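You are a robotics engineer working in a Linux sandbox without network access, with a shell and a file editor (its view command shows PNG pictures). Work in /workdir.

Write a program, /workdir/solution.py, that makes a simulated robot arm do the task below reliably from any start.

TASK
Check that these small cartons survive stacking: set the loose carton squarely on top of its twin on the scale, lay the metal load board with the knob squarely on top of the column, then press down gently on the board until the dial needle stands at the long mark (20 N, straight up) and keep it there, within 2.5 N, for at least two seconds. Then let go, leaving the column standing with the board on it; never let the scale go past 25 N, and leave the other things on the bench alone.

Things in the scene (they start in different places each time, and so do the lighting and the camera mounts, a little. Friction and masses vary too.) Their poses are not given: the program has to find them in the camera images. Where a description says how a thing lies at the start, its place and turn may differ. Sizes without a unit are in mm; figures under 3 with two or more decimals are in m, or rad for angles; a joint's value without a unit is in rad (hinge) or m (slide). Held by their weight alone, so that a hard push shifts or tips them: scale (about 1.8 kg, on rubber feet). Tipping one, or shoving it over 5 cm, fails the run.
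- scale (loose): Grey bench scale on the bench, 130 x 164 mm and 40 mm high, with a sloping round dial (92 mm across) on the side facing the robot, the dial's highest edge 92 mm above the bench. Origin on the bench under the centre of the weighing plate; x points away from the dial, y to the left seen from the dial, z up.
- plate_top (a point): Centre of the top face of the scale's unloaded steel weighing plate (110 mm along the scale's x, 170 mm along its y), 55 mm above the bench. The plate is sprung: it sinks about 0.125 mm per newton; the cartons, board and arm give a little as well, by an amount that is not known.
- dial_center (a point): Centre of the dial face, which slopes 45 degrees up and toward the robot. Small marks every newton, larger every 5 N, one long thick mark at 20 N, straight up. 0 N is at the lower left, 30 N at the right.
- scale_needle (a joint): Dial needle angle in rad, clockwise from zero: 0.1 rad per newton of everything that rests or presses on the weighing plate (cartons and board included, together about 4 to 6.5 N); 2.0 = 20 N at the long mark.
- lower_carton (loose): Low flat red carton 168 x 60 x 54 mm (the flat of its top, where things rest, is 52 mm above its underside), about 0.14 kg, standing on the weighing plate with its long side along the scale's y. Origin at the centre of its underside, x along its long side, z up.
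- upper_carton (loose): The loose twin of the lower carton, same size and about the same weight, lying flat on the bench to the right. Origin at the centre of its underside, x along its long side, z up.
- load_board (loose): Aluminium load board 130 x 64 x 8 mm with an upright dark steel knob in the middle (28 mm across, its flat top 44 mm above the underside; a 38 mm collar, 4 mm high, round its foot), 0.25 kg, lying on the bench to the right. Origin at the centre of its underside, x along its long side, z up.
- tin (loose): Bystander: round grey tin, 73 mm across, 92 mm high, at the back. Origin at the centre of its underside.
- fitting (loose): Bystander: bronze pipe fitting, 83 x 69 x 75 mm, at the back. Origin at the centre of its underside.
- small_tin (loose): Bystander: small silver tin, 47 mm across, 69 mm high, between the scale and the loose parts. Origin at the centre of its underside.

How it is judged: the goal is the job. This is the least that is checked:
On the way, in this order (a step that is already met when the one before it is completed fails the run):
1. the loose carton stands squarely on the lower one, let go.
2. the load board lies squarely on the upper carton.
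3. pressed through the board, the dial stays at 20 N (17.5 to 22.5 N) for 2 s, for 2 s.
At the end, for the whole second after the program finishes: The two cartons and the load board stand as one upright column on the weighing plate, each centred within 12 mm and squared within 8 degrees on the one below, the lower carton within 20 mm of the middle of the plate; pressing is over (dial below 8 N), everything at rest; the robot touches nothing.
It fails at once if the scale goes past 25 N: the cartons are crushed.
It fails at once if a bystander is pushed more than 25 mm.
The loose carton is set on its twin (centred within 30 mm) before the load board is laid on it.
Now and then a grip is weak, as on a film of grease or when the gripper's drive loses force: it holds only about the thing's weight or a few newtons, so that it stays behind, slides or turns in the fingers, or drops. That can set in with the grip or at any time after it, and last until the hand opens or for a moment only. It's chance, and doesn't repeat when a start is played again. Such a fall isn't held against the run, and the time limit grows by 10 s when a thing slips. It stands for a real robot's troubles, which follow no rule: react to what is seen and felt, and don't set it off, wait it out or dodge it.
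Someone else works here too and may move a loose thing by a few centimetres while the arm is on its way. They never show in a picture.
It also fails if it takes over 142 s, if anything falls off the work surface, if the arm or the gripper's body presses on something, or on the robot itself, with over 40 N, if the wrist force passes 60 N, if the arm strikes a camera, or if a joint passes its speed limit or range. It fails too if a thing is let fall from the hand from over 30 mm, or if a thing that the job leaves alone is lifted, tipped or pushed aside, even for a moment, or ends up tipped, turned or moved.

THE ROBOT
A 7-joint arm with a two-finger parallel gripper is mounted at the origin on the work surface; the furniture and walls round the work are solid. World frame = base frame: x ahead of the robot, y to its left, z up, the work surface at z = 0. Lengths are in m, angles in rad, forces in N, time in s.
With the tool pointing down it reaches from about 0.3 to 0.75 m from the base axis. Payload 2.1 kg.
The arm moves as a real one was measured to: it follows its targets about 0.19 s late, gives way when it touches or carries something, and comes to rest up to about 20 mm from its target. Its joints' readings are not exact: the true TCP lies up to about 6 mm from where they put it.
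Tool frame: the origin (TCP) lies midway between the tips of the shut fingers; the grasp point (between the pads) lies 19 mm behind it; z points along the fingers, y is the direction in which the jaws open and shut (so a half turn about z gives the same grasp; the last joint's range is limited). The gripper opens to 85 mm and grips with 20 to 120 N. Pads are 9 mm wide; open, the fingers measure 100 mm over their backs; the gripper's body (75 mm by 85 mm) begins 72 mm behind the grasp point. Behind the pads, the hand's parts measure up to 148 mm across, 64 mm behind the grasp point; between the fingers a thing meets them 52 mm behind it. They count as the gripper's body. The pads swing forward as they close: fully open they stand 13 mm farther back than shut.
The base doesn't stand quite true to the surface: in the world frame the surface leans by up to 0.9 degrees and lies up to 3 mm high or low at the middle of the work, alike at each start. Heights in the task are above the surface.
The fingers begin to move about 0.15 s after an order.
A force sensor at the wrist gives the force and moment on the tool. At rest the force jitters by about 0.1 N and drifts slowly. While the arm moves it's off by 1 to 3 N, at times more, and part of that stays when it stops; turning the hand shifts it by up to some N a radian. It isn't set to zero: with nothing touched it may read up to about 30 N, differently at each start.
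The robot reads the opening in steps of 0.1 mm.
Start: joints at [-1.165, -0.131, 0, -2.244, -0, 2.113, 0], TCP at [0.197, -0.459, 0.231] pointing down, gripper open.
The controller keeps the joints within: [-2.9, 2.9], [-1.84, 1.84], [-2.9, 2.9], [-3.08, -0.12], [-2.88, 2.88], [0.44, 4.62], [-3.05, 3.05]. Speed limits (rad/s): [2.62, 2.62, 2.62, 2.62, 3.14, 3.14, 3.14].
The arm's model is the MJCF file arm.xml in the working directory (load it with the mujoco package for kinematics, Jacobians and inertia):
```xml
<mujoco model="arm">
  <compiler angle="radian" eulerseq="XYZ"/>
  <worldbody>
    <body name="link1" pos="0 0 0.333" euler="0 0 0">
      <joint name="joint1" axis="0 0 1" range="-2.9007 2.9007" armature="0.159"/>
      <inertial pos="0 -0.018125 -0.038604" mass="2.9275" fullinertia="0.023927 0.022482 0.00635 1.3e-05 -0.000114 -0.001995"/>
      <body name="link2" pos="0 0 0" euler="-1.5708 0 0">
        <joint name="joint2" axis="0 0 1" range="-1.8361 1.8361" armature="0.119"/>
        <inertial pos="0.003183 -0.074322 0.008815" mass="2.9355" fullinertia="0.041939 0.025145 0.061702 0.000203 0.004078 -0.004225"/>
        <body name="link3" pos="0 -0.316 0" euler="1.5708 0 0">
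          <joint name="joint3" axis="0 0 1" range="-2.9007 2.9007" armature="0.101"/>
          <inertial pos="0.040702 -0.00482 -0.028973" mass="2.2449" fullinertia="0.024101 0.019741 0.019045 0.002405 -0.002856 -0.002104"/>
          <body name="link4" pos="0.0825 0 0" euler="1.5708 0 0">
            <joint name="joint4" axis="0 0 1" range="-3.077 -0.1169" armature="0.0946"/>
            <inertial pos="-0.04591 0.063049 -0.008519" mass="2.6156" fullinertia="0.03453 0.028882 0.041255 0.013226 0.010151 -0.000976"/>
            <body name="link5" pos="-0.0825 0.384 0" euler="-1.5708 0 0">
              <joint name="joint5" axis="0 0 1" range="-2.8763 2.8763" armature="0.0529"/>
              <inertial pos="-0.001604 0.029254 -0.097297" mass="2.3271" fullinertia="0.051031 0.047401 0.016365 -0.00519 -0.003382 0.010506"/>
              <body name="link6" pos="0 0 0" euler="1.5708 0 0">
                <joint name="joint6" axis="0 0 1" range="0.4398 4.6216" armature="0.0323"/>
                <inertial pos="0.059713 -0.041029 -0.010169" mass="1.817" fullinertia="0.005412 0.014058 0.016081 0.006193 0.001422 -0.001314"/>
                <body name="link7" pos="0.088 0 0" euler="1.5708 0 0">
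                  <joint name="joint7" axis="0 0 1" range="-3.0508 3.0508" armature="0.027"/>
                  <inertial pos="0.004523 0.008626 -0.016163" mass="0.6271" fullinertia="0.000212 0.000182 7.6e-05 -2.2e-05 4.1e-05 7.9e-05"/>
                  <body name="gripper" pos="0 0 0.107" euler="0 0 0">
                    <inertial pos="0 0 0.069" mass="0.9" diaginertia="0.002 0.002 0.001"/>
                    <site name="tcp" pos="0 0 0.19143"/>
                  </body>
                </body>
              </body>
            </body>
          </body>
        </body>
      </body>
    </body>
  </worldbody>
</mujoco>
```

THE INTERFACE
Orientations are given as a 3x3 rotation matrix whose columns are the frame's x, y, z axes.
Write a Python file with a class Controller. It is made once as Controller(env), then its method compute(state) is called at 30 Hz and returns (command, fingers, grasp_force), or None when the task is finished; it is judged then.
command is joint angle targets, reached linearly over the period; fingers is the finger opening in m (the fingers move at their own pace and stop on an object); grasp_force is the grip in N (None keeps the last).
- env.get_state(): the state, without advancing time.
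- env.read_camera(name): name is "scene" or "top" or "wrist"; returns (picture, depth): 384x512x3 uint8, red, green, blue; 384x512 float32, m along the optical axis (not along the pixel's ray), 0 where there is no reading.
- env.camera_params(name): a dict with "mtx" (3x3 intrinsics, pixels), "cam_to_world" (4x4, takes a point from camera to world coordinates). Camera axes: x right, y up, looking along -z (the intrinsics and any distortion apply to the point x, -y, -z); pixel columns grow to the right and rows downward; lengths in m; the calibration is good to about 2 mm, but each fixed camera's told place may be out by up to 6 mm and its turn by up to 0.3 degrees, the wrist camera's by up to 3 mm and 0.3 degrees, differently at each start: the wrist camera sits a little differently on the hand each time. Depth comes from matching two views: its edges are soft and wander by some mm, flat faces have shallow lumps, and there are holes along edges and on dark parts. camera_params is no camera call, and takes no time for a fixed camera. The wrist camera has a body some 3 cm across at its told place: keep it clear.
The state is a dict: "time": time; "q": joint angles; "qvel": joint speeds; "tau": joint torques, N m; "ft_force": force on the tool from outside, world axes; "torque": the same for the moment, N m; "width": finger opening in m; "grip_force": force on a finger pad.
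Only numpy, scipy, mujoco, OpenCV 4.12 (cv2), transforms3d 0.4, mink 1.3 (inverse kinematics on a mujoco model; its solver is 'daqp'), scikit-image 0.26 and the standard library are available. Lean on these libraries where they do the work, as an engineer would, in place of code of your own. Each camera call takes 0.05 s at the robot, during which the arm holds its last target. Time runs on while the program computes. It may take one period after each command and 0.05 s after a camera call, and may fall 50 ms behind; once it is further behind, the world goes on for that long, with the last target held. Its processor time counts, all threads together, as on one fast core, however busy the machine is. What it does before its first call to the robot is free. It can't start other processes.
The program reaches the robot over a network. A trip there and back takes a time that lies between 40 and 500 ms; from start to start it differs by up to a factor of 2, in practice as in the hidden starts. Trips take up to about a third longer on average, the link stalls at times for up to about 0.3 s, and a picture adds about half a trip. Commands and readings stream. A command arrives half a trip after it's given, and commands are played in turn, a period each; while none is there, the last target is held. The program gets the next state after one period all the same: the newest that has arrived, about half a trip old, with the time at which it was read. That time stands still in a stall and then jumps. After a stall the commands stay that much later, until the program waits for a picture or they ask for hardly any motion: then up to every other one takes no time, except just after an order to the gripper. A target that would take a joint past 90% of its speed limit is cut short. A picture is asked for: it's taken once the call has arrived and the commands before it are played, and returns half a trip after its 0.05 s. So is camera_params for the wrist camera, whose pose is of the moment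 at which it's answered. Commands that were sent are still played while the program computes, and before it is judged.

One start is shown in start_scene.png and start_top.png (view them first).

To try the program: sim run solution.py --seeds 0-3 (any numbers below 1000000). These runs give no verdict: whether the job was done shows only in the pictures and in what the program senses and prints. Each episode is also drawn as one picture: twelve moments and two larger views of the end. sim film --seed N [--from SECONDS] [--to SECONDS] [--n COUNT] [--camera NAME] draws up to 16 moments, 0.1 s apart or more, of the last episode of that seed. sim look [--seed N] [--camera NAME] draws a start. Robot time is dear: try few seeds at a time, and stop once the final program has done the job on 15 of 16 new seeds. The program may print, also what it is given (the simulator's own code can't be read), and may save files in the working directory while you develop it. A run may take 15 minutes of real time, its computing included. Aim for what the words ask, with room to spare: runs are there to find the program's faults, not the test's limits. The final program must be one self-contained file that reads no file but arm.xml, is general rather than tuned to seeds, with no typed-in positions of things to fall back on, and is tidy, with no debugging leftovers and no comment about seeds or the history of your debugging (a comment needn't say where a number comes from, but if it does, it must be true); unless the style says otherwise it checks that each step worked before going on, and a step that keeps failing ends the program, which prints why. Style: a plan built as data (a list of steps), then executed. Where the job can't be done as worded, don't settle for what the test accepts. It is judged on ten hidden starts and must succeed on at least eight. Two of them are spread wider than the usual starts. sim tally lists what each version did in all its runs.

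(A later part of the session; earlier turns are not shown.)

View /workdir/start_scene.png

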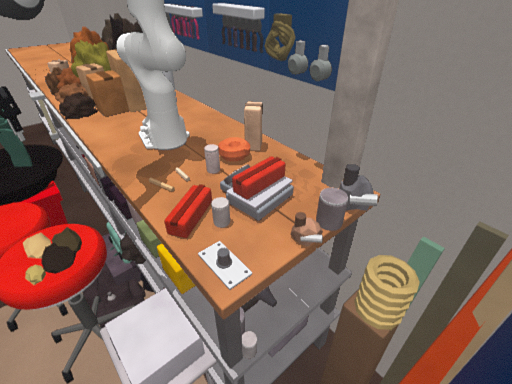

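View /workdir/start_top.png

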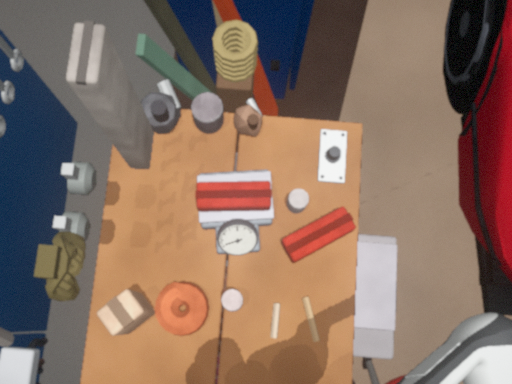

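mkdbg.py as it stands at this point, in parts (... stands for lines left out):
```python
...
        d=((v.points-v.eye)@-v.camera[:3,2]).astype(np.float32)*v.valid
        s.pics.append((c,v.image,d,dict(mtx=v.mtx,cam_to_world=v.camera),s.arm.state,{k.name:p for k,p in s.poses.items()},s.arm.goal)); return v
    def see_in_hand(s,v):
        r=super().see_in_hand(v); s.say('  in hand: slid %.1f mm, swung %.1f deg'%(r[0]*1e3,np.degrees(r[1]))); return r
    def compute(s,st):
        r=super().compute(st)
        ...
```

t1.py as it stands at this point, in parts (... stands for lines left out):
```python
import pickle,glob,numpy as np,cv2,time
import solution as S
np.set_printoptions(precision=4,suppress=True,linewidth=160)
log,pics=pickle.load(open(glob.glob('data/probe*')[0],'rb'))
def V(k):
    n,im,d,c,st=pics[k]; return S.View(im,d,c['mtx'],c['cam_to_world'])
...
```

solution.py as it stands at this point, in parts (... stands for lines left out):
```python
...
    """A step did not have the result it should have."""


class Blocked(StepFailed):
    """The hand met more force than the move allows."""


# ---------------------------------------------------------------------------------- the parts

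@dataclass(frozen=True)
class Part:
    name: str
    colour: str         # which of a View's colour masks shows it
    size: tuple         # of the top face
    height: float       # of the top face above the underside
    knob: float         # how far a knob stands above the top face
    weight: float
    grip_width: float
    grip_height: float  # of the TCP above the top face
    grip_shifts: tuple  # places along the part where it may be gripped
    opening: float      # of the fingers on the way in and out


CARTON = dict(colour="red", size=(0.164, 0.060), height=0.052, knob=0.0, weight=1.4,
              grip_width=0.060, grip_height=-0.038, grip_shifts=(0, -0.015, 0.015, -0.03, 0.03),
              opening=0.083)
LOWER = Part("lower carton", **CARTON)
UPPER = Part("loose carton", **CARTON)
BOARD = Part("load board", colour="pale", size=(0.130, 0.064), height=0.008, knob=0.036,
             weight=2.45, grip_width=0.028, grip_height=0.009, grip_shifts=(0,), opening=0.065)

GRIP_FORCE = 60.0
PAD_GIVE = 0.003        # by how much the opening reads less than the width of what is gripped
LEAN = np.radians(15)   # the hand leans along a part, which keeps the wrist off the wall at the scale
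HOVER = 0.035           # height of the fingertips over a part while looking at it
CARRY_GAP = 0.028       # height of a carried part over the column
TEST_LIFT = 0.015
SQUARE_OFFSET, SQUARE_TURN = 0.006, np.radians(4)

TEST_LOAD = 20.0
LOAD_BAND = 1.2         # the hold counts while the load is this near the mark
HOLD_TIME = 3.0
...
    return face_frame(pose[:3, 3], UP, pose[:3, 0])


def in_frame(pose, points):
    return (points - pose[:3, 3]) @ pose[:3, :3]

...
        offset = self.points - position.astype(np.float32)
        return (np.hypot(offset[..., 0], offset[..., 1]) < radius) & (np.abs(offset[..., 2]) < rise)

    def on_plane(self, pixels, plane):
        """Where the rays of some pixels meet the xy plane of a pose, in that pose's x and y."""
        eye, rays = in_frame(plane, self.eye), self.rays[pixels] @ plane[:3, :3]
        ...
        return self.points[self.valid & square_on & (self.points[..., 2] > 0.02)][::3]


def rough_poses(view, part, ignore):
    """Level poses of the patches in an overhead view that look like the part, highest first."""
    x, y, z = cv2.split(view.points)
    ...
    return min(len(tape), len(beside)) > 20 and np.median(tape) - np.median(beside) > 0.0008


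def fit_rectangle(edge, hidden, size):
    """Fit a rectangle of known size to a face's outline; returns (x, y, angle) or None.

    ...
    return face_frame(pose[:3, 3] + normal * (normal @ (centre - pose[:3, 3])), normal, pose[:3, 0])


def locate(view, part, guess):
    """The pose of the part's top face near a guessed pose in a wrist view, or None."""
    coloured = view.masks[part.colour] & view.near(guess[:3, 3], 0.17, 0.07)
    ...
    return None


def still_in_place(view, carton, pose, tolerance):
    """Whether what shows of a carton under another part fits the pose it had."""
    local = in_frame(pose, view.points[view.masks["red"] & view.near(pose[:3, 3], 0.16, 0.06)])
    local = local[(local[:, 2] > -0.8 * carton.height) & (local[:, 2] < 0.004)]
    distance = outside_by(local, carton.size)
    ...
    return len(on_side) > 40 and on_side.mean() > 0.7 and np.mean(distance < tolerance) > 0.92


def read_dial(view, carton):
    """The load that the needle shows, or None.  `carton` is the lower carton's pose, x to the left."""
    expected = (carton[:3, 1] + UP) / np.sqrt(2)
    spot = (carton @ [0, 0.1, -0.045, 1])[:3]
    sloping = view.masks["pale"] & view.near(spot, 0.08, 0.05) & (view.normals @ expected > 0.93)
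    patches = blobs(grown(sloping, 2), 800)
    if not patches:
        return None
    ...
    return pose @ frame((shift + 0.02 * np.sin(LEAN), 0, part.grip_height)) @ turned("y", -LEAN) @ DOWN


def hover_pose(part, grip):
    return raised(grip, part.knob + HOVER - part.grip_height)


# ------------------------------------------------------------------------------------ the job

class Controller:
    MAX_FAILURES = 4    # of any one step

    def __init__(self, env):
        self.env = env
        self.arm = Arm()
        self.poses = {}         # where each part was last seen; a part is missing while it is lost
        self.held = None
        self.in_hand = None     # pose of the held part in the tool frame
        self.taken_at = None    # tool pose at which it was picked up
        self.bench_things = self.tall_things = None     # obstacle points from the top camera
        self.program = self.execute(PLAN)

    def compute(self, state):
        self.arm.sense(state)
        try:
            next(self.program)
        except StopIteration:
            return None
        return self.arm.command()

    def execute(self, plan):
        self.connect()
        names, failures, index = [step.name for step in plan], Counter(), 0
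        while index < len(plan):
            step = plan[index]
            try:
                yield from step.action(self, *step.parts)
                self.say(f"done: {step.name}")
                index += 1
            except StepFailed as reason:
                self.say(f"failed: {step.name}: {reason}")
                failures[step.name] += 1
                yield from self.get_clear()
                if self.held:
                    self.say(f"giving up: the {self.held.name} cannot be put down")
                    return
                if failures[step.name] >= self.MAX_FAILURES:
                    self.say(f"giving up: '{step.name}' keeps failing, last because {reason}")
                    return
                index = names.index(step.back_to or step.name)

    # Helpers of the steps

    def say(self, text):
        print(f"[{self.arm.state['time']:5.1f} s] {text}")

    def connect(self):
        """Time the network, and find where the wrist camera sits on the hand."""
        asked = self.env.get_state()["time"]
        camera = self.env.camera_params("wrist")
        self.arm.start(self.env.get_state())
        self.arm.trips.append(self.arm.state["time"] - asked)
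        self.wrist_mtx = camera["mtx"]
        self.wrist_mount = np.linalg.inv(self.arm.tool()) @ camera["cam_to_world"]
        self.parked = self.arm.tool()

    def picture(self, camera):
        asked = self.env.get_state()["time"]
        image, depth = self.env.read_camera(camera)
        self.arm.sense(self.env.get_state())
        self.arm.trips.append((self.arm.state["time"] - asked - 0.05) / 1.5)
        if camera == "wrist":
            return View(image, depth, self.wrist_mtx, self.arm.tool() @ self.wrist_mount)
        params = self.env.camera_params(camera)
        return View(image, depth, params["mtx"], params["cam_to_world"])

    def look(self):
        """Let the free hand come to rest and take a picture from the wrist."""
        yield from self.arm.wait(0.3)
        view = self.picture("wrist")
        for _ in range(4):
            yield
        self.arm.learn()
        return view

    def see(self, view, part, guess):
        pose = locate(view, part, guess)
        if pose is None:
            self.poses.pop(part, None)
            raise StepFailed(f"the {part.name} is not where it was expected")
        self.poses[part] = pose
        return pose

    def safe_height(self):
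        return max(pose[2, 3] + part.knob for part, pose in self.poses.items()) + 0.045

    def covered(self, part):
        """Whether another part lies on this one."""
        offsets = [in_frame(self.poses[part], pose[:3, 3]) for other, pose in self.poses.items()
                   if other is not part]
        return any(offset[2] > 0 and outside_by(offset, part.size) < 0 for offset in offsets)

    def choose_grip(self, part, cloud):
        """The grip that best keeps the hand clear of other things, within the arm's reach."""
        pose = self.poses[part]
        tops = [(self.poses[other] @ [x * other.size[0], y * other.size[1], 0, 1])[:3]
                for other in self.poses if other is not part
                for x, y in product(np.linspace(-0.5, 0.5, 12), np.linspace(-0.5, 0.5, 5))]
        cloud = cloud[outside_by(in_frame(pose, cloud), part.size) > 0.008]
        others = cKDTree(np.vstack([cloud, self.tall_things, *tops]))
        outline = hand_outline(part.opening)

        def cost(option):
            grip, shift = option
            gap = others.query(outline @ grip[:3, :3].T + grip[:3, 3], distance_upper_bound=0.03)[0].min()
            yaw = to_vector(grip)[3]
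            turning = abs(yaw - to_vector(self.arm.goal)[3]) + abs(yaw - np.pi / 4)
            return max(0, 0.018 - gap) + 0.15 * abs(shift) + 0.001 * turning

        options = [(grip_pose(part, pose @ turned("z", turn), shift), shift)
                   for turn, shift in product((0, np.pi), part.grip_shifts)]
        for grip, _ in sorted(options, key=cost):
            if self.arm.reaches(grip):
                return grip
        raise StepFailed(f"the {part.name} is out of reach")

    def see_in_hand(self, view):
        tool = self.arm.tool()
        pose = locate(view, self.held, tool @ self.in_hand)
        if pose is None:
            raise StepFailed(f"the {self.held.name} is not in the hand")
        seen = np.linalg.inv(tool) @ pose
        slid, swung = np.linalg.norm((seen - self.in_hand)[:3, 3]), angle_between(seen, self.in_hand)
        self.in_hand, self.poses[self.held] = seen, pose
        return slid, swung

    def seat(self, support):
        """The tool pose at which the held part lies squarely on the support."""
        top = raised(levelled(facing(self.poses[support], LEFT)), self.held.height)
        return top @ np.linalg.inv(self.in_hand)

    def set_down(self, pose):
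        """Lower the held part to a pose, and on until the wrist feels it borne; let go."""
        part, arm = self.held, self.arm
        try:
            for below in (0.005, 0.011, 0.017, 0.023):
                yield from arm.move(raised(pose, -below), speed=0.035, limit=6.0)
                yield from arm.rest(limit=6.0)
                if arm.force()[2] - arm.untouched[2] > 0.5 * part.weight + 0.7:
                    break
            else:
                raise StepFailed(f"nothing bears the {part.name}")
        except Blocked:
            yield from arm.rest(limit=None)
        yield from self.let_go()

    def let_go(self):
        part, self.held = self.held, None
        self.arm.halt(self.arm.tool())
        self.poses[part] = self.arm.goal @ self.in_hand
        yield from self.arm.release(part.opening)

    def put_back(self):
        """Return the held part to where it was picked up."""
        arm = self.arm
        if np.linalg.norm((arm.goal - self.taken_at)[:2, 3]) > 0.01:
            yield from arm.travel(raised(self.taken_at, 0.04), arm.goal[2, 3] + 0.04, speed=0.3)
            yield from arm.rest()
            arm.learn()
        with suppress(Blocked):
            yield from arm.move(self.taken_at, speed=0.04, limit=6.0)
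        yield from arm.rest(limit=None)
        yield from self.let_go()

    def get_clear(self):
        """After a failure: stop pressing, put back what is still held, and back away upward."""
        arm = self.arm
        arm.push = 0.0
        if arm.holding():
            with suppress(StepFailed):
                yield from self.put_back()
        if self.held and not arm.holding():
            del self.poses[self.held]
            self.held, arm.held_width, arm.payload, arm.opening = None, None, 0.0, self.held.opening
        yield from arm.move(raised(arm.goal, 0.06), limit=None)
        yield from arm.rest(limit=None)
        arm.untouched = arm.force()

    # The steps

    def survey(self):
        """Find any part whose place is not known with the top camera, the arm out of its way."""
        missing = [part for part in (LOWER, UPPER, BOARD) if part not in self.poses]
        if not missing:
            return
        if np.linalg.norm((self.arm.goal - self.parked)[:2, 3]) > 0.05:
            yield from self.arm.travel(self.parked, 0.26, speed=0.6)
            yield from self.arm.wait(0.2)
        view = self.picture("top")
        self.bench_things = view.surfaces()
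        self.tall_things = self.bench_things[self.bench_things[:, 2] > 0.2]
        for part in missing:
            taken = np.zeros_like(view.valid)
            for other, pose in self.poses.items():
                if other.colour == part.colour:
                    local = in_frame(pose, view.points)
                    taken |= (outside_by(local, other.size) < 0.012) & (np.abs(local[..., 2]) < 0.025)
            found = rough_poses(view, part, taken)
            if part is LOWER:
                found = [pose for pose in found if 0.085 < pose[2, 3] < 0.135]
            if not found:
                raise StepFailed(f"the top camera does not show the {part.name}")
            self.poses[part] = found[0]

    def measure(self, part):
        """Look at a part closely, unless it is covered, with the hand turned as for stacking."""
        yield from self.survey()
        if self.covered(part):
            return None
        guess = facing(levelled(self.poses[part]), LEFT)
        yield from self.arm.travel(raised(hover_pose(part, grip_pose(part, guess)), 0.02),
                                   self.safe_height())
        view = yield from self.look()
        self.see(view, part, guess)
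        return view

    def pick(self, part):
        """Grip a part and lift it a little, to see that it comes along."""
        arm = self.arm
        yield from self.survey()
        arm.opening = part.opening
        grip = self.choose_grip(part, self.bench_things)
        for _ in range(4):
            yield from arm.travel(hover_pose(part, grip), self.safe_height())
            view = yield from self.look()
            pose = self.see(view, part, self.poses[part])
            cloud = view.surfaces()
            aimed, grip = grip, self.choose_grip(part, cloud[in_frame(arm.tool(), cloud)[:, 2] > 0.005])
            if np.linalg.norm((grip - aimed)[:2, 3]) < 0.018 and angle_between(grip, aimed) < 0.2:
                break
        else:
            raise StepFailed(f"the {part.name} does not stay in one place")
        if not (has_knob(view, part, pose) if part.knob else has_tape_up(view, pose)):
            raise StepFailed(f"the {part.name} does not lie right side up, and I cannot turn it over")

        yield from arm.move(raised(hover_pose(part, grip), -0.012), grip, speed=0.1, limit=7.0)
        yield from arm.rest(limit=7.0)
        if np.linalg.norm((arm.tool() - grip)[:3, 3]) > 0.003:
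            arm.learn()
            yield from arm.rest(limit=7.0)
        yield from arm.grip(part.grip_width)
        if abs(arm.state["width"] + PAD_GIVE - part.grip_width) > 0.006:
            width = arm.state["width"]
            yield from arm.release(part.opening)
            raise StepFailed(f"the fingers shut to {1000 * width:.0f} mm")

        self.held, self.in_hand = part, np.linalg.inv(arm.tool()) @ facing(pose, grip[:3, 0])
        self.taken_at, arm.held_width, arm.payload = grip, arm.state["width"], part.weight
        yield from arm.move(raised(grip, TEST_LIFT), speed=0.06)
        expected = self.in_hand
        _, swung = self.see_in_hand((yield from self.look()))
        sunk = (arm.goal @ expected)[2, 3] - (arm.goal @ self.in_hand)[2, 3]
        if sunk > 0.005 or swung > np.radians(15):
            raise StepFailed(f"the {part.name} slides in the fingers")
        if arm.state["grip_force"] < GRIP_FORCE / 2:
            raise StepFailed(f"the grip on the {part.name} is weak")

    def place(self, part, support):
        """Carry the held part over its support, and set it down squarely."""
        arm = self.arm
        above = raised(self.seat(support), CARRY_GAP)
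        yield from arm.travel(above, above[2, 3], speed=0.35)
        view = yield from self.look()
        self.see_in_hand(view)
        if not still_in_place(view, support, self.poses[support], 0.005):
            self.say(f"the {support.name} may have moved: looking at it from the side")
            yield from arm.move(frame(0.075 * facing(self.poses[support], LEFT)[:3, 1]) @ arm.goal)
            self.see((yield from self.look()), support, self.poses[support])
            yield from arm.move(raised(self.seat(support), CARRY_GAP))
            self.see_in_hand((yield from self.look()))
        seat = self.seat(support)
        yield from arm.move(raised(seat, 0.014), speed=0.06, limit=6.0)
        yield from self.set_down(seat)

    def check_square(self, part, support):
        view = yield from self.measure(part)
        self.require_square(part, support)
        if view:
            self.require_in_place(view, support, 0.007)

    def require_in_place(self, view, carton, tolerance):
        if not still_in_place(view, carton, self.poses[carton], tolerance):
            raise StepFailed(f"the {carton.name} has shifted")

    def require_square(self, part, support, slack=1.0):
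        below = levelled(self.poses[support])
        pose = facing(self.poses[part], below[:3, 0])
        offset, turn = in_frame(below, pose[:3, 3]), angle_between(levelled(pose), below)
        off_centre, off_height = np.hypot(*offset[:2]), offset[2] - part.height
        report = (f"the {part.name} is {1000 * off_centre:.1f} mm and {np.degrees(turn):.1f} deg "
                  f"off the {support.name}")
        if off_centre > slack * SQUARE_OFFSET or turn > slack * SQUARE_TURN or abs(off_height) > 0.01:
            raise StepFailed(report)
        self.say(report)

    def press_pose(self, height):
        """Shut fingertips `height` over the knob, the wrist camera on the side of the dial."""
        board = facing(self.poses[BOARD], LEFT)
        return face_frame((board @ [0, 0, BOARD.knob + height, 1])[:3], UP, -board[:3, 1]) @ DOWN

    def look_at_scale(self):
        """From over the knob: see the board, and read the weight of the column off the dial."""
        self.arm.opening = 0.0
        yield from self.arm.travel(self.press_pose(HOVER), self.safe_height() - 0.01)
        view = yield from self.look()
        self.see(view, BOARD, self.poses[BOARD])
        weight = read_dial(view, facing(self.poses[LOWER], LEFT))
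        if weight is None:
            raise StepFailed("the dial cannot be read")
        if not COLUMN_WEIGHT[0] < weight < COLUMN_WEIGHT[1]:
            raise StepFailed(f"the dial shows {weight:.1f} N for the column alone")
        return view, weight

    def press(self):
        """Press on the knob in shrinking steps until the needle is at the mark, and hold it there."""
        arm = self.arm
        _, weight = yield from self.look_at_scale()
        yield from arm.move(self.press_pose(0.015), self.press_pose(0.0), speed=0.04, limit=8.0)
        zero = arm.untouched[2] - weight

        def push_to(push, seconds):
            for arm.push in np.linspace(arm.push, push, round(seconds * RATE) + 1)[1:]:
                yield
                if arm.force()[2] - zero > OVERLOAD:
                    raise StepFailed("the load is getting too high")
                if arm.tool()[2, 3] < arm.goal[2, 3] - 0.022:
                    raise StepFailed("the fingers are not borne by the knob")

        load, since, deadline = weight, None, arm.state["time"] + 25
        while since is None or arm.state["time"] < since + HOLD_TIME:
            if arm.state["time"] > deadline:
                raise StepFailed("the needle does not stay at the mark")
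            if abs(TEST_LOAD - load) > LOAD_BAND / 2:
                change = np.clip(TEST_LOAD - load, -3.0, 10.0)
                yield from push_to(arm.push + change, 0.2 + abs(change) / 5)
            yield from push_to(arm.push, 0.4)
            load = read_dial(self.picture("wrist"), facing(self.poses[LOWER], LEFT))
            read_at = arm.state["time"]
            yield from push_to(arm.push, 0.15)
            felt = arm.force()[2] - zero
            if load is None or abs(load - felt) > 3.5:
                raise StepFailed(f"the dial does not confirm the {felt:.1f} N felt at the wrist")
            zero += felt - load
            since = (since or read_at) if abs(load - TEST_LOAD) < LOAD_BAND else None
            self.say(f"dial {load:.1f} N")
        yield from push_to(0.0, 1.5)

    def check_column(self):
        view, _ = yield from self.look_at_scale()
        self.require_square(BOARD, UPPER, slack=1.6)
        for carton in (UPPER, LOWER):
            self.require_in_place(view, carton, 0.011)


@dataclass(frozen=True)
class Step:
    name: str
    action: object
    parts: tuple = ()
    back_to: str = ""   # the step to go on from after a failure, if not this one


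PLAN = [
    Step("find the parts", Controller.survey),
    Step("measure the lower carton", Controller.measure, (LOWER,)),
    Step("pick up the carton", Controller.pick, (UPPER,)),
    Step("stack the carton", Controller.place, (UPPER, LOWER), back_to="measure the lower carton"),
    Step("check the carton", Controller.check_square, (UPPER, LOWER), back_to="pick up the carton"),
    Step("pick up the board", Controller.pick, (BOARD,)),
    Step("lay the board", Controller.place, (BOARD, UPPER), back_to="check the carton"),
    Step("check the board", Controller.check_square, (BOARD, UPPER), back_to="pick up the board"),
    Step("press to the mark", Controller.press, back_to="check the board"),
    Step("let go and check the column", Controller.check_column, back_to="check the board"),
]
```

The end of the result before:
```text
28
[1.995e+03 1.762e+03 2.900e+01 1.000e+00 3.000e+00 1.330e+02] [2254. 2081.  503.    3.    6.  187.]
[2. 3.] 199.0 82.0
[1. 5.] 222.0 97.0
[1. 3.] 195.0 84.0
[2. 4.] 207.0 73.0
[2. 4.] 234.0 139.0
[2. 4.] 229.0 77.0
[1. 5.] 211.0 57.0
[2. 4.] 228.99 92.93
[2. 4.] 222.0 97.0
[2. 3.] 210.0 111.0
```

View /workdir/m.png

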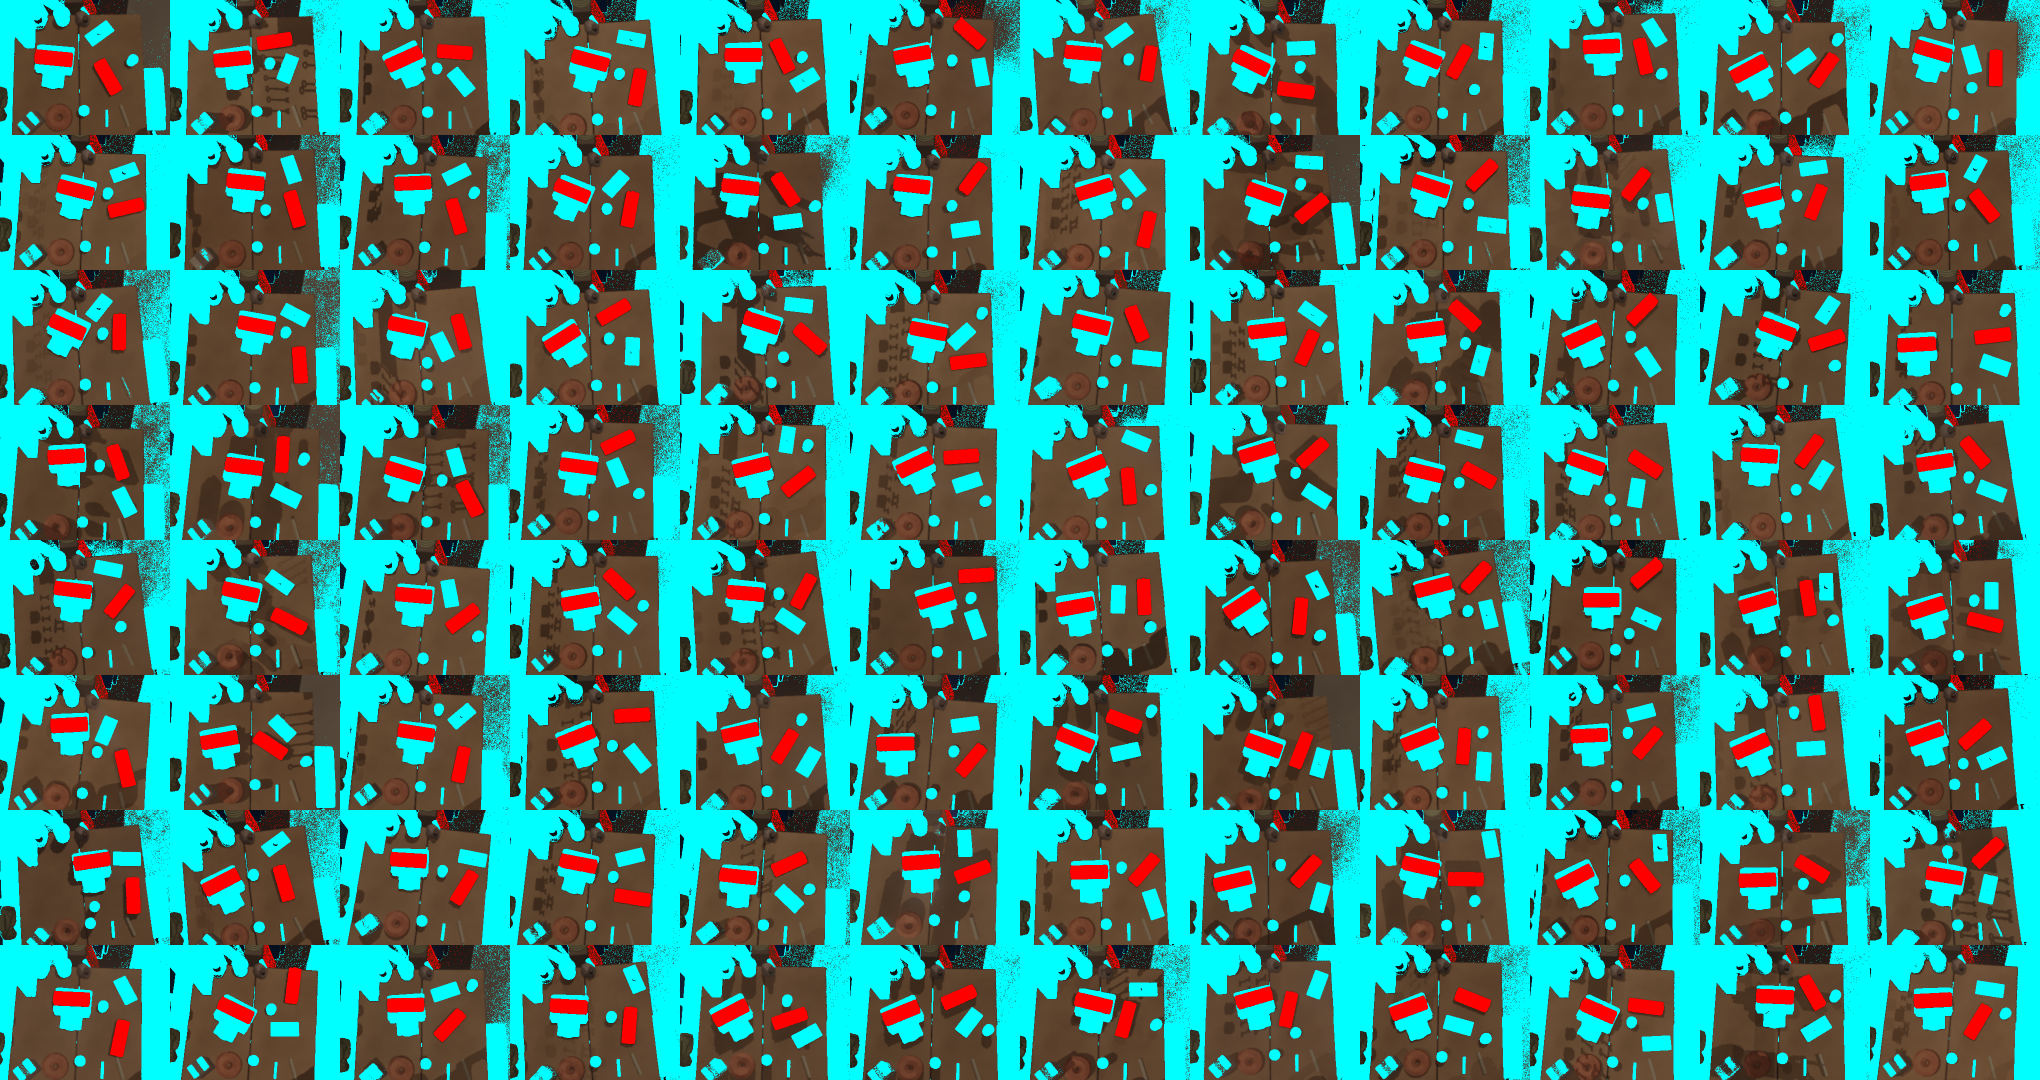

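```bash
cd /workdir; python - <<'EOF'
s=open('solution.py').read()
def rep(a,b):
    global s
    assert s.count(a)==1,(s.count(a),a); s=s.replace(a,b)
def between(a,b,new):
    global s
    i=s.index(a); j=s.index(b,i) if b else len(s); s=s[:i]+new+s[j:]
rep('''class Blocked(StepFailed):''','''class Hopeless(StepFailed):
    """Trying again would not help."""


class Blocked(StepFailed):''')
between('''        red, green, blue''','''    def near(''','''        hue, saturation, value = cv2.split(cv2.cvtColor(image, cv2.COLOR_RGB2HSV))
        self.masks = {"red": self.valid & ((hue <= 7) | (hue >= 174)) & (saturation > 90) & (value > 25),
                      "pale": self.valid & (saturation < 75) & (value > 50)}

''')
between('''    def near(''','''    def on_plane(''','''    def near(self, pose, radius, rise):
        """Mask of the points within `radius` of a pose's z axis and `rise` of its xy plane."""
        x, y, z = cv2.split(cv2.transform(self.points, np.linalg.inv(pose)[:3]))
        return (np.hypot(x, y) < radius) & (np.abs(z) < rise)

''')
between("def rough_poses","def fit_rectangle",'''def sides_of(points):
    """Centre, long side and short side of the smallest rectangle round some points in a plane."""
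    box = cv2.boxPoints(cv2.minAreaRect(points))
    return box.mean(axis=0), *sorted((box[1] - box[0], box[2] - box[1]), key=np.linalg.norm, reverse=True)


def rough_poses(view, part):
    """Level poses of the patches in an overhead view that look like the part, best first."""
    x, y, z = cv2.split(view.points)
    reach = np.hypot(x, y)
    mask = view.masks[part.colour] & (x > 0) & (reach > 0.25) & (reach < 0.85)
    found = []
    for low, high in ((-0.025, 0.03), (0.02, 0.085), (0.085, 0.135), (0.135, 0.21)):
        for blob in blobs(mask & (z > low) & (z < high), 500):
            level = np.median(z[blob])
            centre, *sides = sides_of(view.on_plane(blob, frame(level * UP)))
            misfit = np.abs(np.linalg.norm(sides, axis=1) - part.size).max()
            pose = face_frame(np.r_[centre, level], UP, np.r_[sides[0], 0])
            lying = np.median(view.normals[blob, 2]) > 0.7
            if misfit < 0.035 and lying and (not part.knob or has_knob(view, part, pose)):
                found.append((misfit, pose))
    return [pose for _, pose in sorted(found, key=lambda item: item[0])]


def has_knob(view, part, pose):
    around = view.valid & view.near(pose, 0.025, 1.5 * part.knob)
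    return (in_frame(pose, view.points[around])[:, 2] > 0.3 * part.knob).sum() > 12


def has_tape_up(view, pose):
    """Whether the raised tape that runs along a carton's top shows on this face."""
    local = in_frame(pose, view.points[view.masks["red"] & view.near(pose, 0.07, 0.006)])
    across, height = np.abs(local[:, 1]), local[:, 2]
    tape, beside = height[across < 0.006], height[(across > 0.014) & (across < 0.022)]
    return min(len(tape), len(beside)) > 20 and np.median(tape) - np.median(beside) > 0.0008


''')
between("def locate(","def still_in_place",'''def faces(view, part, seeds, region):
    """Poses of the faces of the part's size that grow out of the patches of `seeds` in a wrist view."""
    region = region & view.masks[part.colour]
    for seed in blobs(seeds & region, 300)[:8]:
        face = seed
        for _ in range(3):
            centre, normal = fit_plane(view.points[face])
            height = (view.points - centre.astype(np.float32)) @ normal.astype(np.float32)
            patches = blobs(region & (np.abs(height) < 0.004), 300)
            face = max(patches, key=lambda patch: (patch & seed).sum(), default=seed)
        contours, _ = cv2.findContours(face.astype(np.uint8), cv2.RETR_EXTERNAL, cv2.CHAIN_APPROX_NONE)
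        cols, rows = max(contours, key=len)[::3, 0].T
        cover = view.valid & (height > 0.007)
        cover[[0, -1]] = cover[:, [0, -1]] = True
        is_edge = (grown(view.valid & (height < -0.004), 4) & ~grown(cover, 5))[rows, cols]
        plane = face_frame(centre, normal, LEFT)
        outline = view.on_plane((rows, cols), raised(plane, -0.002))
        fit = fit_rectangle(outline[is_edge], outline[~is_edge], part.size)
        if fit is not None:
            yield on_flats(plane @ frame((*fit[:2], 0)) @ turned("z", fit[2]), view.points[face], part)


def locate(view, part, guess):
    """The pose of the part's top face near a guessed pose in a wrist view, or None."""
    seeds = (view.normals @ guess[:3, 2] > 0.8) & view.near(guess, 0.15, 0.03)
    for pose in faces(view, part, seeds, view.near(guess, 0.17, 0.07)):
        if np.linalg.norm((pose - guess)[:3, 3]) < 0.09:
            return facing(pose, guess[:3, 0])
    return None


def search(view, part, around):
    """Poses of all faces like the part's top, level or leaning, round a point on the bench."""
    slope = np.linalg.norm(np.gradient(view.normals, axis=(0, 1)), axis=(0, 3))
    seeds = (view.normals[..., 2] > 0.6) & (slope < 0.08)
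    found = faces(view, part, seeds, view.near(frame(np.r_[around[:2], 0.1]), 0.3, 0.115))
    return [pose for pose in found if not part.knob or has_knob(view, part, pose)]


def locate_plate(view, carton):
    """The pose of the weighing plate, from what shows of it round the carton on it, or None."""
    level = raised(levelled(carton), -LOWER.height)
    flat = view.masks["pale"] & view.near(level, 0.18, 0.004) & (view.normals[..., 2] > 0.95)
    patches = blobs(flat, 150)
    if not patches:
        return None
    centre, *sides = sides_of(view.on_plane(np.any(patches, axis=0), level))
    if np.abs(np.linalg.norm(sides, axis=1) - PLATE_SIZE).max() > 0.025:
        return None
    return facing(level @ face_frame(np.r_[centre, 0], UP, np.r_[sides[0], 0]), LEFT)


''')
rep("view.near(pose[:3, 3], 0.16, 0.06)","view.near(pose, 0.16, 0.06)")
between("def read_dial","    patches = blobs(grown(sloping",'''def read_dial(view, plate):
    """The load that the needle shows, or None.  The plate's pose has x to the left, y to the dial."""
    expected = (plate[:3, 1] + UP) / np.sqrt(2)
    in_front = view.near(plate @ frame((0, 0.1, 0.005)), 0.08, 0.05)
    sloping = view.masks["pale"] & in_front & (view.normals @ expected > 0.93)
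''')
rep("GRIP_FORCE = 60.0","PLATE_SIZE = (0.170, 0.110)\nPLATE_HEIGHT = 0.055\n\nGRIP_FORCE = 60.0")
rep("np.radians(4)\n","np.radians(4)\nPLATE_OFFSET = 0.016    # the lower carton is moved if it stands further than this from the middle\n")
rep('''def in_frame(''','''def tilt(pose):
    return np.arccos(min(1.0, abs(pose[2, 2])))


def in_frame(''')
between("def hover_pose","# ------------------------------------------------------------------------------------ the job",'''def hover_pose(part, pose, grip):
    """A grip drawn back, square to the part's top face, to where the fingers are clear of it."""
    return frame((part.knob + HOVER - part.grip_height) * pose[:3, 2]) @ grip


def corner_rise(part, pose):
    """How far the highest corner of a part's top face lies above the middle of the face."""
    return np.abs(pose[2, :2]) @ part.size / 2


def is_base(pose):
    """Whether a carton stands flat on the weighing plate."""
    return abs(pose[2, 3] - PLATE_HEIGHT - LOWER.height) < 0.02 and tilt(pose) < np.radians(8)


''')
between("class Controller:",None,'''class Controller:
    MAX_FAILURES = 4    # of any one step

    def __init__(self, env):
        self.env = env
        self.arm = Arm()
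        self.poses = {}         # of the parts whose place is known
        self.lost = {}          # where each of the others was last thought to be
        self.spots = {}         # where each part lay when it was first picked up
        self.plate = None
        self.held = None
        self.in_hand = None     # pose of the held part in the tool frame
        self.taken_at = None    # tool pose at which it was picked up
        self.obstacles = None   # points on the things that the top camera shows
        self.program = self.execute(PLAN)

    def compute(self, state):
        self.arm.sense(state)
        try:
            next(self.program)
        except StopIteration:
            return None
        return self.arm.command()

    def execute(self, plan):
        self.connect()
        names, failures, index = [step.name for step in plan], Counter(), 0
        while index < len(plan):
            step = plan[index]
            try:
                if step.only_if is None or step.only_if(self, *step.parts):
                    yield from step.action(self, *step.parts)
                    self.say(f"done: {step.name}")
                index += 1
            except StepFailed as reason:
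                self.say(f"failed: {step.name}: {reason}")
                failures[step.name] += 1
                yield from self.get_clear()
                if self.held:
                    self.say(f"giving up: the {self.held.name} cannot be put down")
                    return
                if isinstance(reason, Hopeless) or failures[step.name] >= self.MAX_FAILURES:
                    self.say(f"giving up on '{step.name}' after {failures[step.name]} tries: {reason}")
                    return
                index = names.index(step.back_to or step.name)

    def say(self, text):
        print(f"[{self.arm.state['time']:5.1f} s] {text}")

    # Seeing

    def connect(self):
        """Time the network, and find where the wrist camera sits on the hand."""
        asked = self.env.get_state()["time"]
        camera = self.env.camera_params("wrist")
        self.arm.start(self.env.get_state())
        self.arm.trips.append(self.arm.state["time"] - asked)
        self.wrist_mtx = camera["mtx"]
        self.wrist_mount = np.linalg.inv(self.arm.tool()) @ camera["cam_to_world"]
        self.parked = self.arm.tool()

    def picture(self, camera):
        asked = self.env.get_state()["time"]
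        image, depth = self.env.read_camera(camera)
        self.arm.sense(self.env.get_state())
        self.arm.trips.append((self.arm.state["time"] - asked - 0.05) / 1.5)
        if camera == "wrist":
            return View(image, depth, self.wrist_mtx, self.arm.tool() @ self.wrist_mount)
        params = self.env.camera_params(camera)
        return View(image, depth, params["mtx"], params["cam_to_world"])

    def look(self):
        """Let the free hand come to rest and take a picture from the wrist."""
        yield from self.arm.wait(0.3)
        view = self.picture("wrist")
        for _ in range(4):
            yield
        self.arm.learn()
        return view

    def lose(self, part, position):
        self.poses.pop(part, None)
        self.lost[part] = position

    def see(self, view, part, guess):
        pose = locate(view, part, guess)
        if pose is None:
            self.lose(part, guess[:3, 3])
            raise StepFailed(f"the {part.name} is not where it was expected")
        self.poses[part] = pose
        return pose

    def see_in_hand(self, view):
        """Update how the held part sits in the hand; returns how far it sank and turned."""
        tool = self.arm.tool()
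        expected = tool @ self.in_hand
        pose = locate(view, self.held, expected)
        if pose is None:
            raise StepFailed(f"the {self.held.name} is not in the hand as it was gripped")
        self.in_hand, self.poses[self.held] = np.linalg.inv(tool) @ pose, pose
        return expected[2, 3] - pose[2, 3], angle_between(expected, pose)

    def accept(self, part, candidates):
        """Take the first of some poses that can be this part's, and not its twin's."""
        for pose in candidates:
            if part is BOARD or is_base(pose) == (part is LOWER):
                self.poses[part] = pose
                return

    def look_from_above(self):
        """Find the missing parts with the top camera, the arm out of its way."""
        if np.linalg.norm((self.arm.goal - self.parked)[:2, 3]) > 0.05:
            yield from self.arm.travel(self.parked, SEARCH_HEIGHT, speed=0.6)
            yield from self.arm.wait(0.2)
        view = self.picture("top")
        self.obstacles = view.surfaces()
        for part in self.missing():
            self.accept(part, rough_poses(view, part))

    def look_around(self, part, position):
        """Search round a position with the wrist camera, from its right."""
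        above = from_vector([position[0], position[1] - 0.02, SEARCH_HEIGHT, np.pi / 2, -LEAN, 0])
        if self.arm.reaches(above):
            yield from self.arm.travel(above, SEARCH_HEIGHT)
            self.accept(part, search((yield from self.look()), part, position))

    def measure(self, part):
        """Look closely at a part on the scale, with the hand turned as for stacking."""
        guess = facing(levelled(self.poses[part]), LEFT)
        above = raised(hover_pose(part, guess, grip_pose(part, guess)), 0.02)
        yield from self.arm.travel(above, self.safe_height())
        view = yield from self.look()
        self.see(view, part, guess)
        return view

    def look_at_scale(self):
        """From over the knob: see the board, and read the weight of the column off the dial."""
        self.arm.opening = 0.0
        yield from self.arm.travel(self.press_pose(HOVER), self.safe_height() - 0.01)
        view = yield from self.look()
        self.see(view, BOARD, self.poses[BOARD])
        weight = read_dial(view, self.plate)
        if weight is None:
            raise StepFailed("the dial cannot be read")
        if not COLUMN_WEIGHT[0] < weight < COLUMN_WEIGHT[1]:
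            raise StepFailed(f"the dial shows {weight:.1f} N for the column alone")
        return view, weight

    # Conditions

    def missing(self):
        return [part for part in (LOWER, UPPER, BOARD) if part not in self.poses]

    def off_the_bench(self, part):
        """Whether a part that has been handled lies or leans on something."""
        pose = self.poses[part]
        return part in self.spots and (pose[2, 3] > part.height + 0.018 or tilt(pose) > np.radians(8))

    def off_centre(self, part):
        pose = facing(levelled(self.poses[part]), self.plate[:3, 0])
        return (np.linalg.norm((pose - self.plate)[:2, 3]) > PLATE_OFFSET
                or angle_between(pose, self.plate) > np.radians(12))

    def require_in_place(self, view, carton, tolerance):
        if not still_in_place(view, carton, self.poses[carton], tolerance):
            raise StepFailed(f"the {carton.name} has shifted")

    def require_square(self, part, support, slack=1.0):
        below = levelled(self.poses[support])
        pose = facing(self.poses[part], below[:3, 0])
        offset, turn = in_frame(below, pose[:3, 3]), angle_between(levelled(pose), below)
        off_centre, off_height = np.hypot(*offset[:2]), offset[2] - part.height
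        report = (f"the {part.name} is {1000 * off_centre:.1f} mm and {np.degrees(turn):.1f} deg "
                  f"off the {support.name}")
        if off_centre > slack * SQUARE_OFFSET or turn > slack * SQUARE_TURN or abs(off_height) > 0.01:
            raise StepFailed(report)
        self.say(report)

    # Handling

    def highest(self, but=None):
        return max((pose[2, 3] + corner_rise(part, pose) + part.knob
                    for part, pose in self.poses.items() if part is not but), default=0)

    def safe_height(self):
        return self.highest() + 0.045

    def choose_grip(self, part, cloud):
        """The grip that best keeps the hand clear of other things, within the arm's reach."""
        pose = self.poses[part]
        tops = [(self.poses[other] @ [x * other.size[0], y * other.size[1], 0, 1])[:3]
                for other in self.poses if other is not part
                for x, y in product(np.linspace(-0.5, 0.5, 12), np.linspace(-0.5, 0.5, 5))]
        cloud = cloud[outside_by(in_frame(pose, cloud), part.size) > 0.008]
        others = cKDTree(np.vstack([cloud, self.obstacles[self.obstacles[:, 2] > 0.2], *tops]))
        outline = hand_outline(part.opening)

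        def cost(option):
            grip, shift = option
            gap = others.query(outline @ grip[:3, :3].T + grip[:3, 3], distance_upper_bound=0.03)[0].min()
            yaw = to_vector(grip)[3]
            turning = abs(yaw - to_vector(self.arm.goal)[3]) + abs(yaw - np.pi / 4)
            return max(0, 0.018 - gap) + 0.15 * abs(shift) + 0.001 * turning + 0.02 * tilt(grip)

        options = [(grip_pose(part, pose @ turned("z", turn), shift), shift)
                   for turn, shift in product((0, np.pi), part.grip_shifts)]
        for grip, _ in sorted(options, key=cost):
            if self.arm.reaches(grip):
                return grip
        raise StepFailed(f"the {part.name} is out of reach")

    def approach(self, part):
        """Hover over a part until it is seen right under the fingers; returns the grip for it."""
        arm = self.arm
        arm.opening = part.opening
        grip = self.choose_grip(part, self.obstacles)
        for _ in range(4):
            yield from arm.travel(hover_pose(part, self.poses[part], grip), self.safe_height())
            view = yield from self.look()
            pose = self.see(view, part, self.poses[part])
            cloud = view.surfaces()
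            aimed, grip = grip, self.choose_grip(part, cloud[in_frame(arm.tool(), cloud)[:, 2] > 0.005])
            if np.linalg.norm((grip - aimed)[:2, 3]) < 0.018 and angle_between(grip, aimed) < 0.2:
                if not (has_knob(view, part, pose) if part.knob else has_tape_up(view, pose)):
                    raise Hopeless(f"the {part.name} has rolled over, and this program cannot right it")
                return grip
        raise StepFailed(f"the {part.name} does not stay in one place")

    def seat(self, surface):
        """The tool pose at which the held part lies squarely on a level surface."""
        return raised(surface, self.held.height) @ np.linalg.inv(self.in_hand)

    def carry(self, surface):
        """Bring the held part over a surface, passing above the other parts, and look at it."""
        part, seat = self.held, self.seat(surface)
        hang = seat[2, 3] - surface[2, 3] + corner_rise(part, self.poses[part])
        height = max(self.highest(but=part), PLATE_HEIGHT + LOWER.height) + CARRY_GAP + hang
        yield from self.arm.travel(raised(seat, CARRY_GAP), height, speed=0.35)
        view = yield from self.look()
        self.see_in_hand(view)
        return view

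    def set_down(self, surface):
        """Lower the held part onto a surface until the wrist feels it borne, and let go."""
        part, arm, seat = self.held, self.arm, self.seat(surface)
        try:
            yield from arm.move(raised(seat, 0.014), speed=0.06, limit=6.0)
            for below in (0.005, 0.011, 0.017, 0.023):
                yield from arm.move(raised(seat, -below), speed=0.035, limit=6.0)
                yield from arm.rest(limit=6.0)
                if arm.force()[2] - arm.untouched[2] > 0.5 * part.weight + 0.7:
                    break
            else:
                raise StepFailed(f"nothing bears the {part.name}")
        except Blocked:
            yield from arm.rest(limit=None)
        yield from self.let_go()

    def let_go(self):
        part, self.held = self.held, None
        self.arm.halt(self.arm.tool())
        self.poses[part] = self.arm.goal @ self.in_hand
        yield from self.arm.release(part.opening)

    def put_back(self):
        """Return the held part to where it was picked up."""
        arm = self.arm
        if np.linalg.norm((arm.goal - self.taken_at)[:2, 3]) > 0.01:
            yield from arm.travel(raised(self.taken_at, 0.04), self.safe_height() + 0.05, speed=0.3)
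            yield from arm.rest()
            arm.learn()
        with suppress(Blocked):
            yield from arm.move(self.taken_at, speed=0.04, limit=6.0)
        yield from arm.rest(limit=None)
        yield from self.let_go()

    def get_clear(self):
        """After a failure: stop pressing, put back what is still held, and back away upward."""
        arm = self.arm
        arm.push = 0.0
        if arm.holding():
            with suppress(StepFailed):
                yield from self.put_back()
        if self.held and not arm.holding():
            self.lose(self.held, arm.tool()[:3, 3])
            self.held, arm.held_width, arm.payload, arm.opening = None, None, 0.0, self.held.opening
        yield from arm.move(raised(arm.goal, np.clip(SEARCH_HEIGHT - arm.goal[2, 3], 0, 0.06)), limit=None)
        yield from arm.rest(limit=None)
        arm.untouched = arm.force()

    def press_pose(self, height):
        """Shut fingertips `height` over the knob, the wrist camera on the side of the dial."""
        board = facing(self.poses[BOARD], LEFT)
        return face_frame((board @ [0, 0, BOARD.knob + height, 1])[:3], UP, -board[:3, 1]) @ DOWN

    # The steps

    def find_parts(self):
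        """Find every part whose place is not known."""
        for part in self.missing():
            if part in self.lost:
                yield from self.look_around(part, self.lost[part])
        if self.missing():
            yield from self.look_from_above()
        for part in self.missing():
            if LOWER in self.poses:
                yield from self.look_around(part, self.poses[LOWER][:3, 3] - 0.22 * LEFT)
            if part not in self.poses:
                raise StepFailed(f"the {part.name} is nowhere to be seen right side up")

    def measure_base(self):
        view = yield from self.measure(LOWER)
        plate = locate_plate(view, self.poses[LOWER])
        if plate is not None:
            self.plate = plate
        elif self.plate is None:
            self.say("the plate's outline does not show: going by the carton on it")
            self.plate = raised(levelled(self.poses[LOWER]), -LOWER.height)

    def pick(self, part):
        """Grip a part and lift it a little, to see that it comes along."""
        arm = self.arm
        yield from self.find_parts()
        grip = yield from self.approach(part)
        pose = facing(self.poses[part], grip[:3, 0])
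        yield from arm.move(frame(-0.012 * pose[:3, 2]) @ hover_pose(part, pose, grip), grip,
                            speed=0.1, limit=7.0)
        yield from arm.rest(limit=7.0)
        if np.linalg.norm((arm.tool() - grip)[:3, 3]) > 0.003:
            arm.learn()
            yield from arm.rest(limit=7.0)
        yield from arm.grip(part.grip_width)
        width = arm.state["width"]
        if abs(width + PAD_GIVE - part.grip_width) > 0.006:
            yield from arm.release(part.opening)
            raise StepFailed(f"the fingers shut to {1000 * width:.0f} mm")

        self.spots.setdefault(part, raised(levelled(pose), -part.height))
        self.held, self.in_hand = part, np.linalg.inv(arm.tool()) @ pose
        self.taken_at, arm.held_width, arm.payload = grip, width, part.weight
        yield from arm.move(raised(grip, TEST_LIFT), speed=0.06)
        sunk, swung = self.see_in_hand((yield from self.look()))
        if sunk > 0.005 or swung > np.radians(15):
            raise StepFailed(f"the {part.name} slides in the fingers")
        if arm.state["grip_force"] < GRIP_FORCE / 2:
            raise StepFailed(f"the grip on the {part.name} is weak")

    def stack(self, part, support):
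        """Carry the held part over its support, and set it down squarely."""
        def top():
            return levelled(facing(self.poses[support], LEFT))

        view = yield from self.carry(top())
        if not still_in_place(view, support, self.poses[support], 0.005):
            self.say(f"the {support.name} may have moved: looking at it from the side")
            yield from self.arm.move(frame(0.075 * top()[:3, 1]) @ self.arm.goal)
            self.see((yield from self.look()), support, self.poses[support])
            if support is not LOWER:
                self.require_square(support, LOWER, slack=1.4)
            elif self.off_centre(LOWER):
                raise StepFailed("the lower carton is not in the middle of the plate")
            yield from self.carry(top())
        yield from self.set_down(top())

    def set_aside(self, part):
        yield from self.pick(part)
        yield from self.carry(self.spots[part])
        yield from self.set_down(self.spots[part])

    def centre(self, part):
        yield from self.pick(part)
        yield from self.carry(self.plate)
        yield from self.set_down(self.plate)
        yield from self.measure_base()
        if self.off_centre(part):
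            raise StepFailed(f"the {part.name} is still not in the middle of the plate")

    def check_square(self, part, support):
        yield from self.find_parts()
        view = yield from self.measure(part)
        self.require_square(part, support)
        self.require_in_place(view, support, 0.007)

'''+s[s.index("    def press(self):"):s.index("@dataclass(frozen=True)\nclass Step")].replace("facing(self.poses[LOWER], LEFT)","self.plate")+'''@dataclass(frozen=True)
class Step:
    name: str
    action: object
    parts: tuple = ()
    only_if: object = None  # a test of the same parts; the step is left out unless it holds
    back_to: str = ""       # the step to go on from after a failure, if not this one


PLAN = [
    Step("find the parts", Controller.find_parts),
    Step("set the carton aside", Controller.set_aside, (UPPER,), Controller.off_the_bench,
         back_to="find the parts"),
    Step("measure the lower carton", Controller.measure_base, back_to="find the parts"),
    Step("centre the lower carton", Controller.centre, (LOWER,), Controller.off_centre,
         back_to="find the parts"),
    Step("pick up the carton", Controller.pick, (UPPER,)),
    Step("stack the carton", Controller.stack, (UPPER, LOWER), back_to="find the parts"),
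    Step("find the parts again", Controller.find_parts, only_if=Controller.missing),
    Step("set the board aside", Controller.set_aside, (BOARD,), Controller.off_the_bench,
         back_to="find the parts again"),
    Step("check the carton", Controller.check_square, (UPPER, LOWER), back_to="find the parts"),
    Step("pick up the board", Controller.pick, (BOARD,)),
    Step("lay the board", Controller.stack, (BOARD, UPPER), back_to="find the parts again"),
    Step("check the board", Controller.check_square, (BOARD, UPPER), back_to="find the parts again"),
    Step("press to the mark", Controller.press, back_to="check the board"),
    Step("let go and check the column", Controller.check_column, back_to="check the board"),
]
''')
rep("TEST_LIFT = 0.015\n","TEST_LIFT = 0.015\nSEARCH_HEIGHT = 0.25\n")
open('solution.py','w').write(s)
m=open('mkdbg.py').read().replace("in hand: slid","in hand: sank"); open('mkdbg.py','w').write(m)
EOF
cat > t2.py <<'EOF'
import pickle,glob,numpy as np,cv2,time,solution as S
def show(p): return None if p is None else np.r_[p[:3,3]*1000,np.degrees(np.arctan2(p[1,0],p[0,0])),np.degrees(S.tilt(p))].round(1).tolist()
V=lambda p:S.View(p[1],p[2],p[3]['mtx'],p[3]['cam_to_world'])
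for fn in sorted(glob.glob('data/run*')):
    log,pics,msgs=pickle.load(open(fn,'rb')); v=V(pics[0]); c=S.rough_poses(v,S.LOWER); b=S.rough_poses(v,S.BOARD)
    print(fn[-10:],[show(p) for p in c],[show(p) for p in b])
    if pics[1][0]!='wrist': continue
    v=V(pics[1]); lo=S.locate(v,S.LOWER,S.facing([p for p in c if S.is_base(p)][0],S.LEFT)); pl=S.locate_plate(v,lo); print('   ',show(lo),show(pl))
    t=time.process_time(); r=S.search(v,S.UPPER,lo[:3,3]); print('    search',[show(p) for p in r],round(time.process_time()-t,2))
    if len(pics)>12: v=V(pics[-1]); print('    dial',S.read_dial(v,pl),[show(p) for p in S.search(v,S.BOARD,lo[:3,3])])
log,pics=pickle.load(open(glob.glob('data/probe*')[0],'rb'))
for k in (3,5,8,9,12):
    t=time.process_time();print(k,[show(p) for part in(S.UPPER,S.BOARD) for p in S.search(V(pics[k]),part,np.array([.55,0]))],time.process_time()-t)
EOF
python t2.py
```

```text
124316.pkl [[514.6, 155.2, 103.5, 83.0, 0.0], [437.7, -78.8, 48.4, 28.4, 0.0]] [[649.0, -50.3, 7.0, -54.2, 0.0]]
    [525.2, 144.8, 107.4, 82.2, 0.4] [529.0, 143.8, 55.4, 82.4, 0.0]
    search [[525.2, 144.7, 107.3, -97.8, 0.4]] 0.03
    dial 5.302500696526131 [[525.3, 141.5, 167.5, -98.1, 1.0]]
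287344.pkl [[561.4, -58.1, 38.8, 23.1, 0.0], [557.7, 117.1, 95.3, 87.9, 0.0]] [[448.5, -163.0, -4.6, -62.0, 0.0]]
    [560.1, 112.2, 103.9, 86.5, 0.4] None
    search [[560.1, 112.2, 103.9, -93.5, 0.4]] 0.03
Traceback (most recent call last):
  File "/workdir/t2.py", line 10, in <module>
    if len(pics)>12: v=V(pics[-1]); print('    dial',S.read_dial(v,pl),[show(p) for p in S.search(v,S.BOARD,lo[:3,3])])
                                                     ~~~~~~~~~~~^^^^^^
  File "/workdir/solution.py", line 355, in read_dial
    expected = (plate[:3, 1] + UP) / np.sqrt(2)
                ~~~~~^^^^^^^
TypeError: 'NoneType' object is not subscriptable
```

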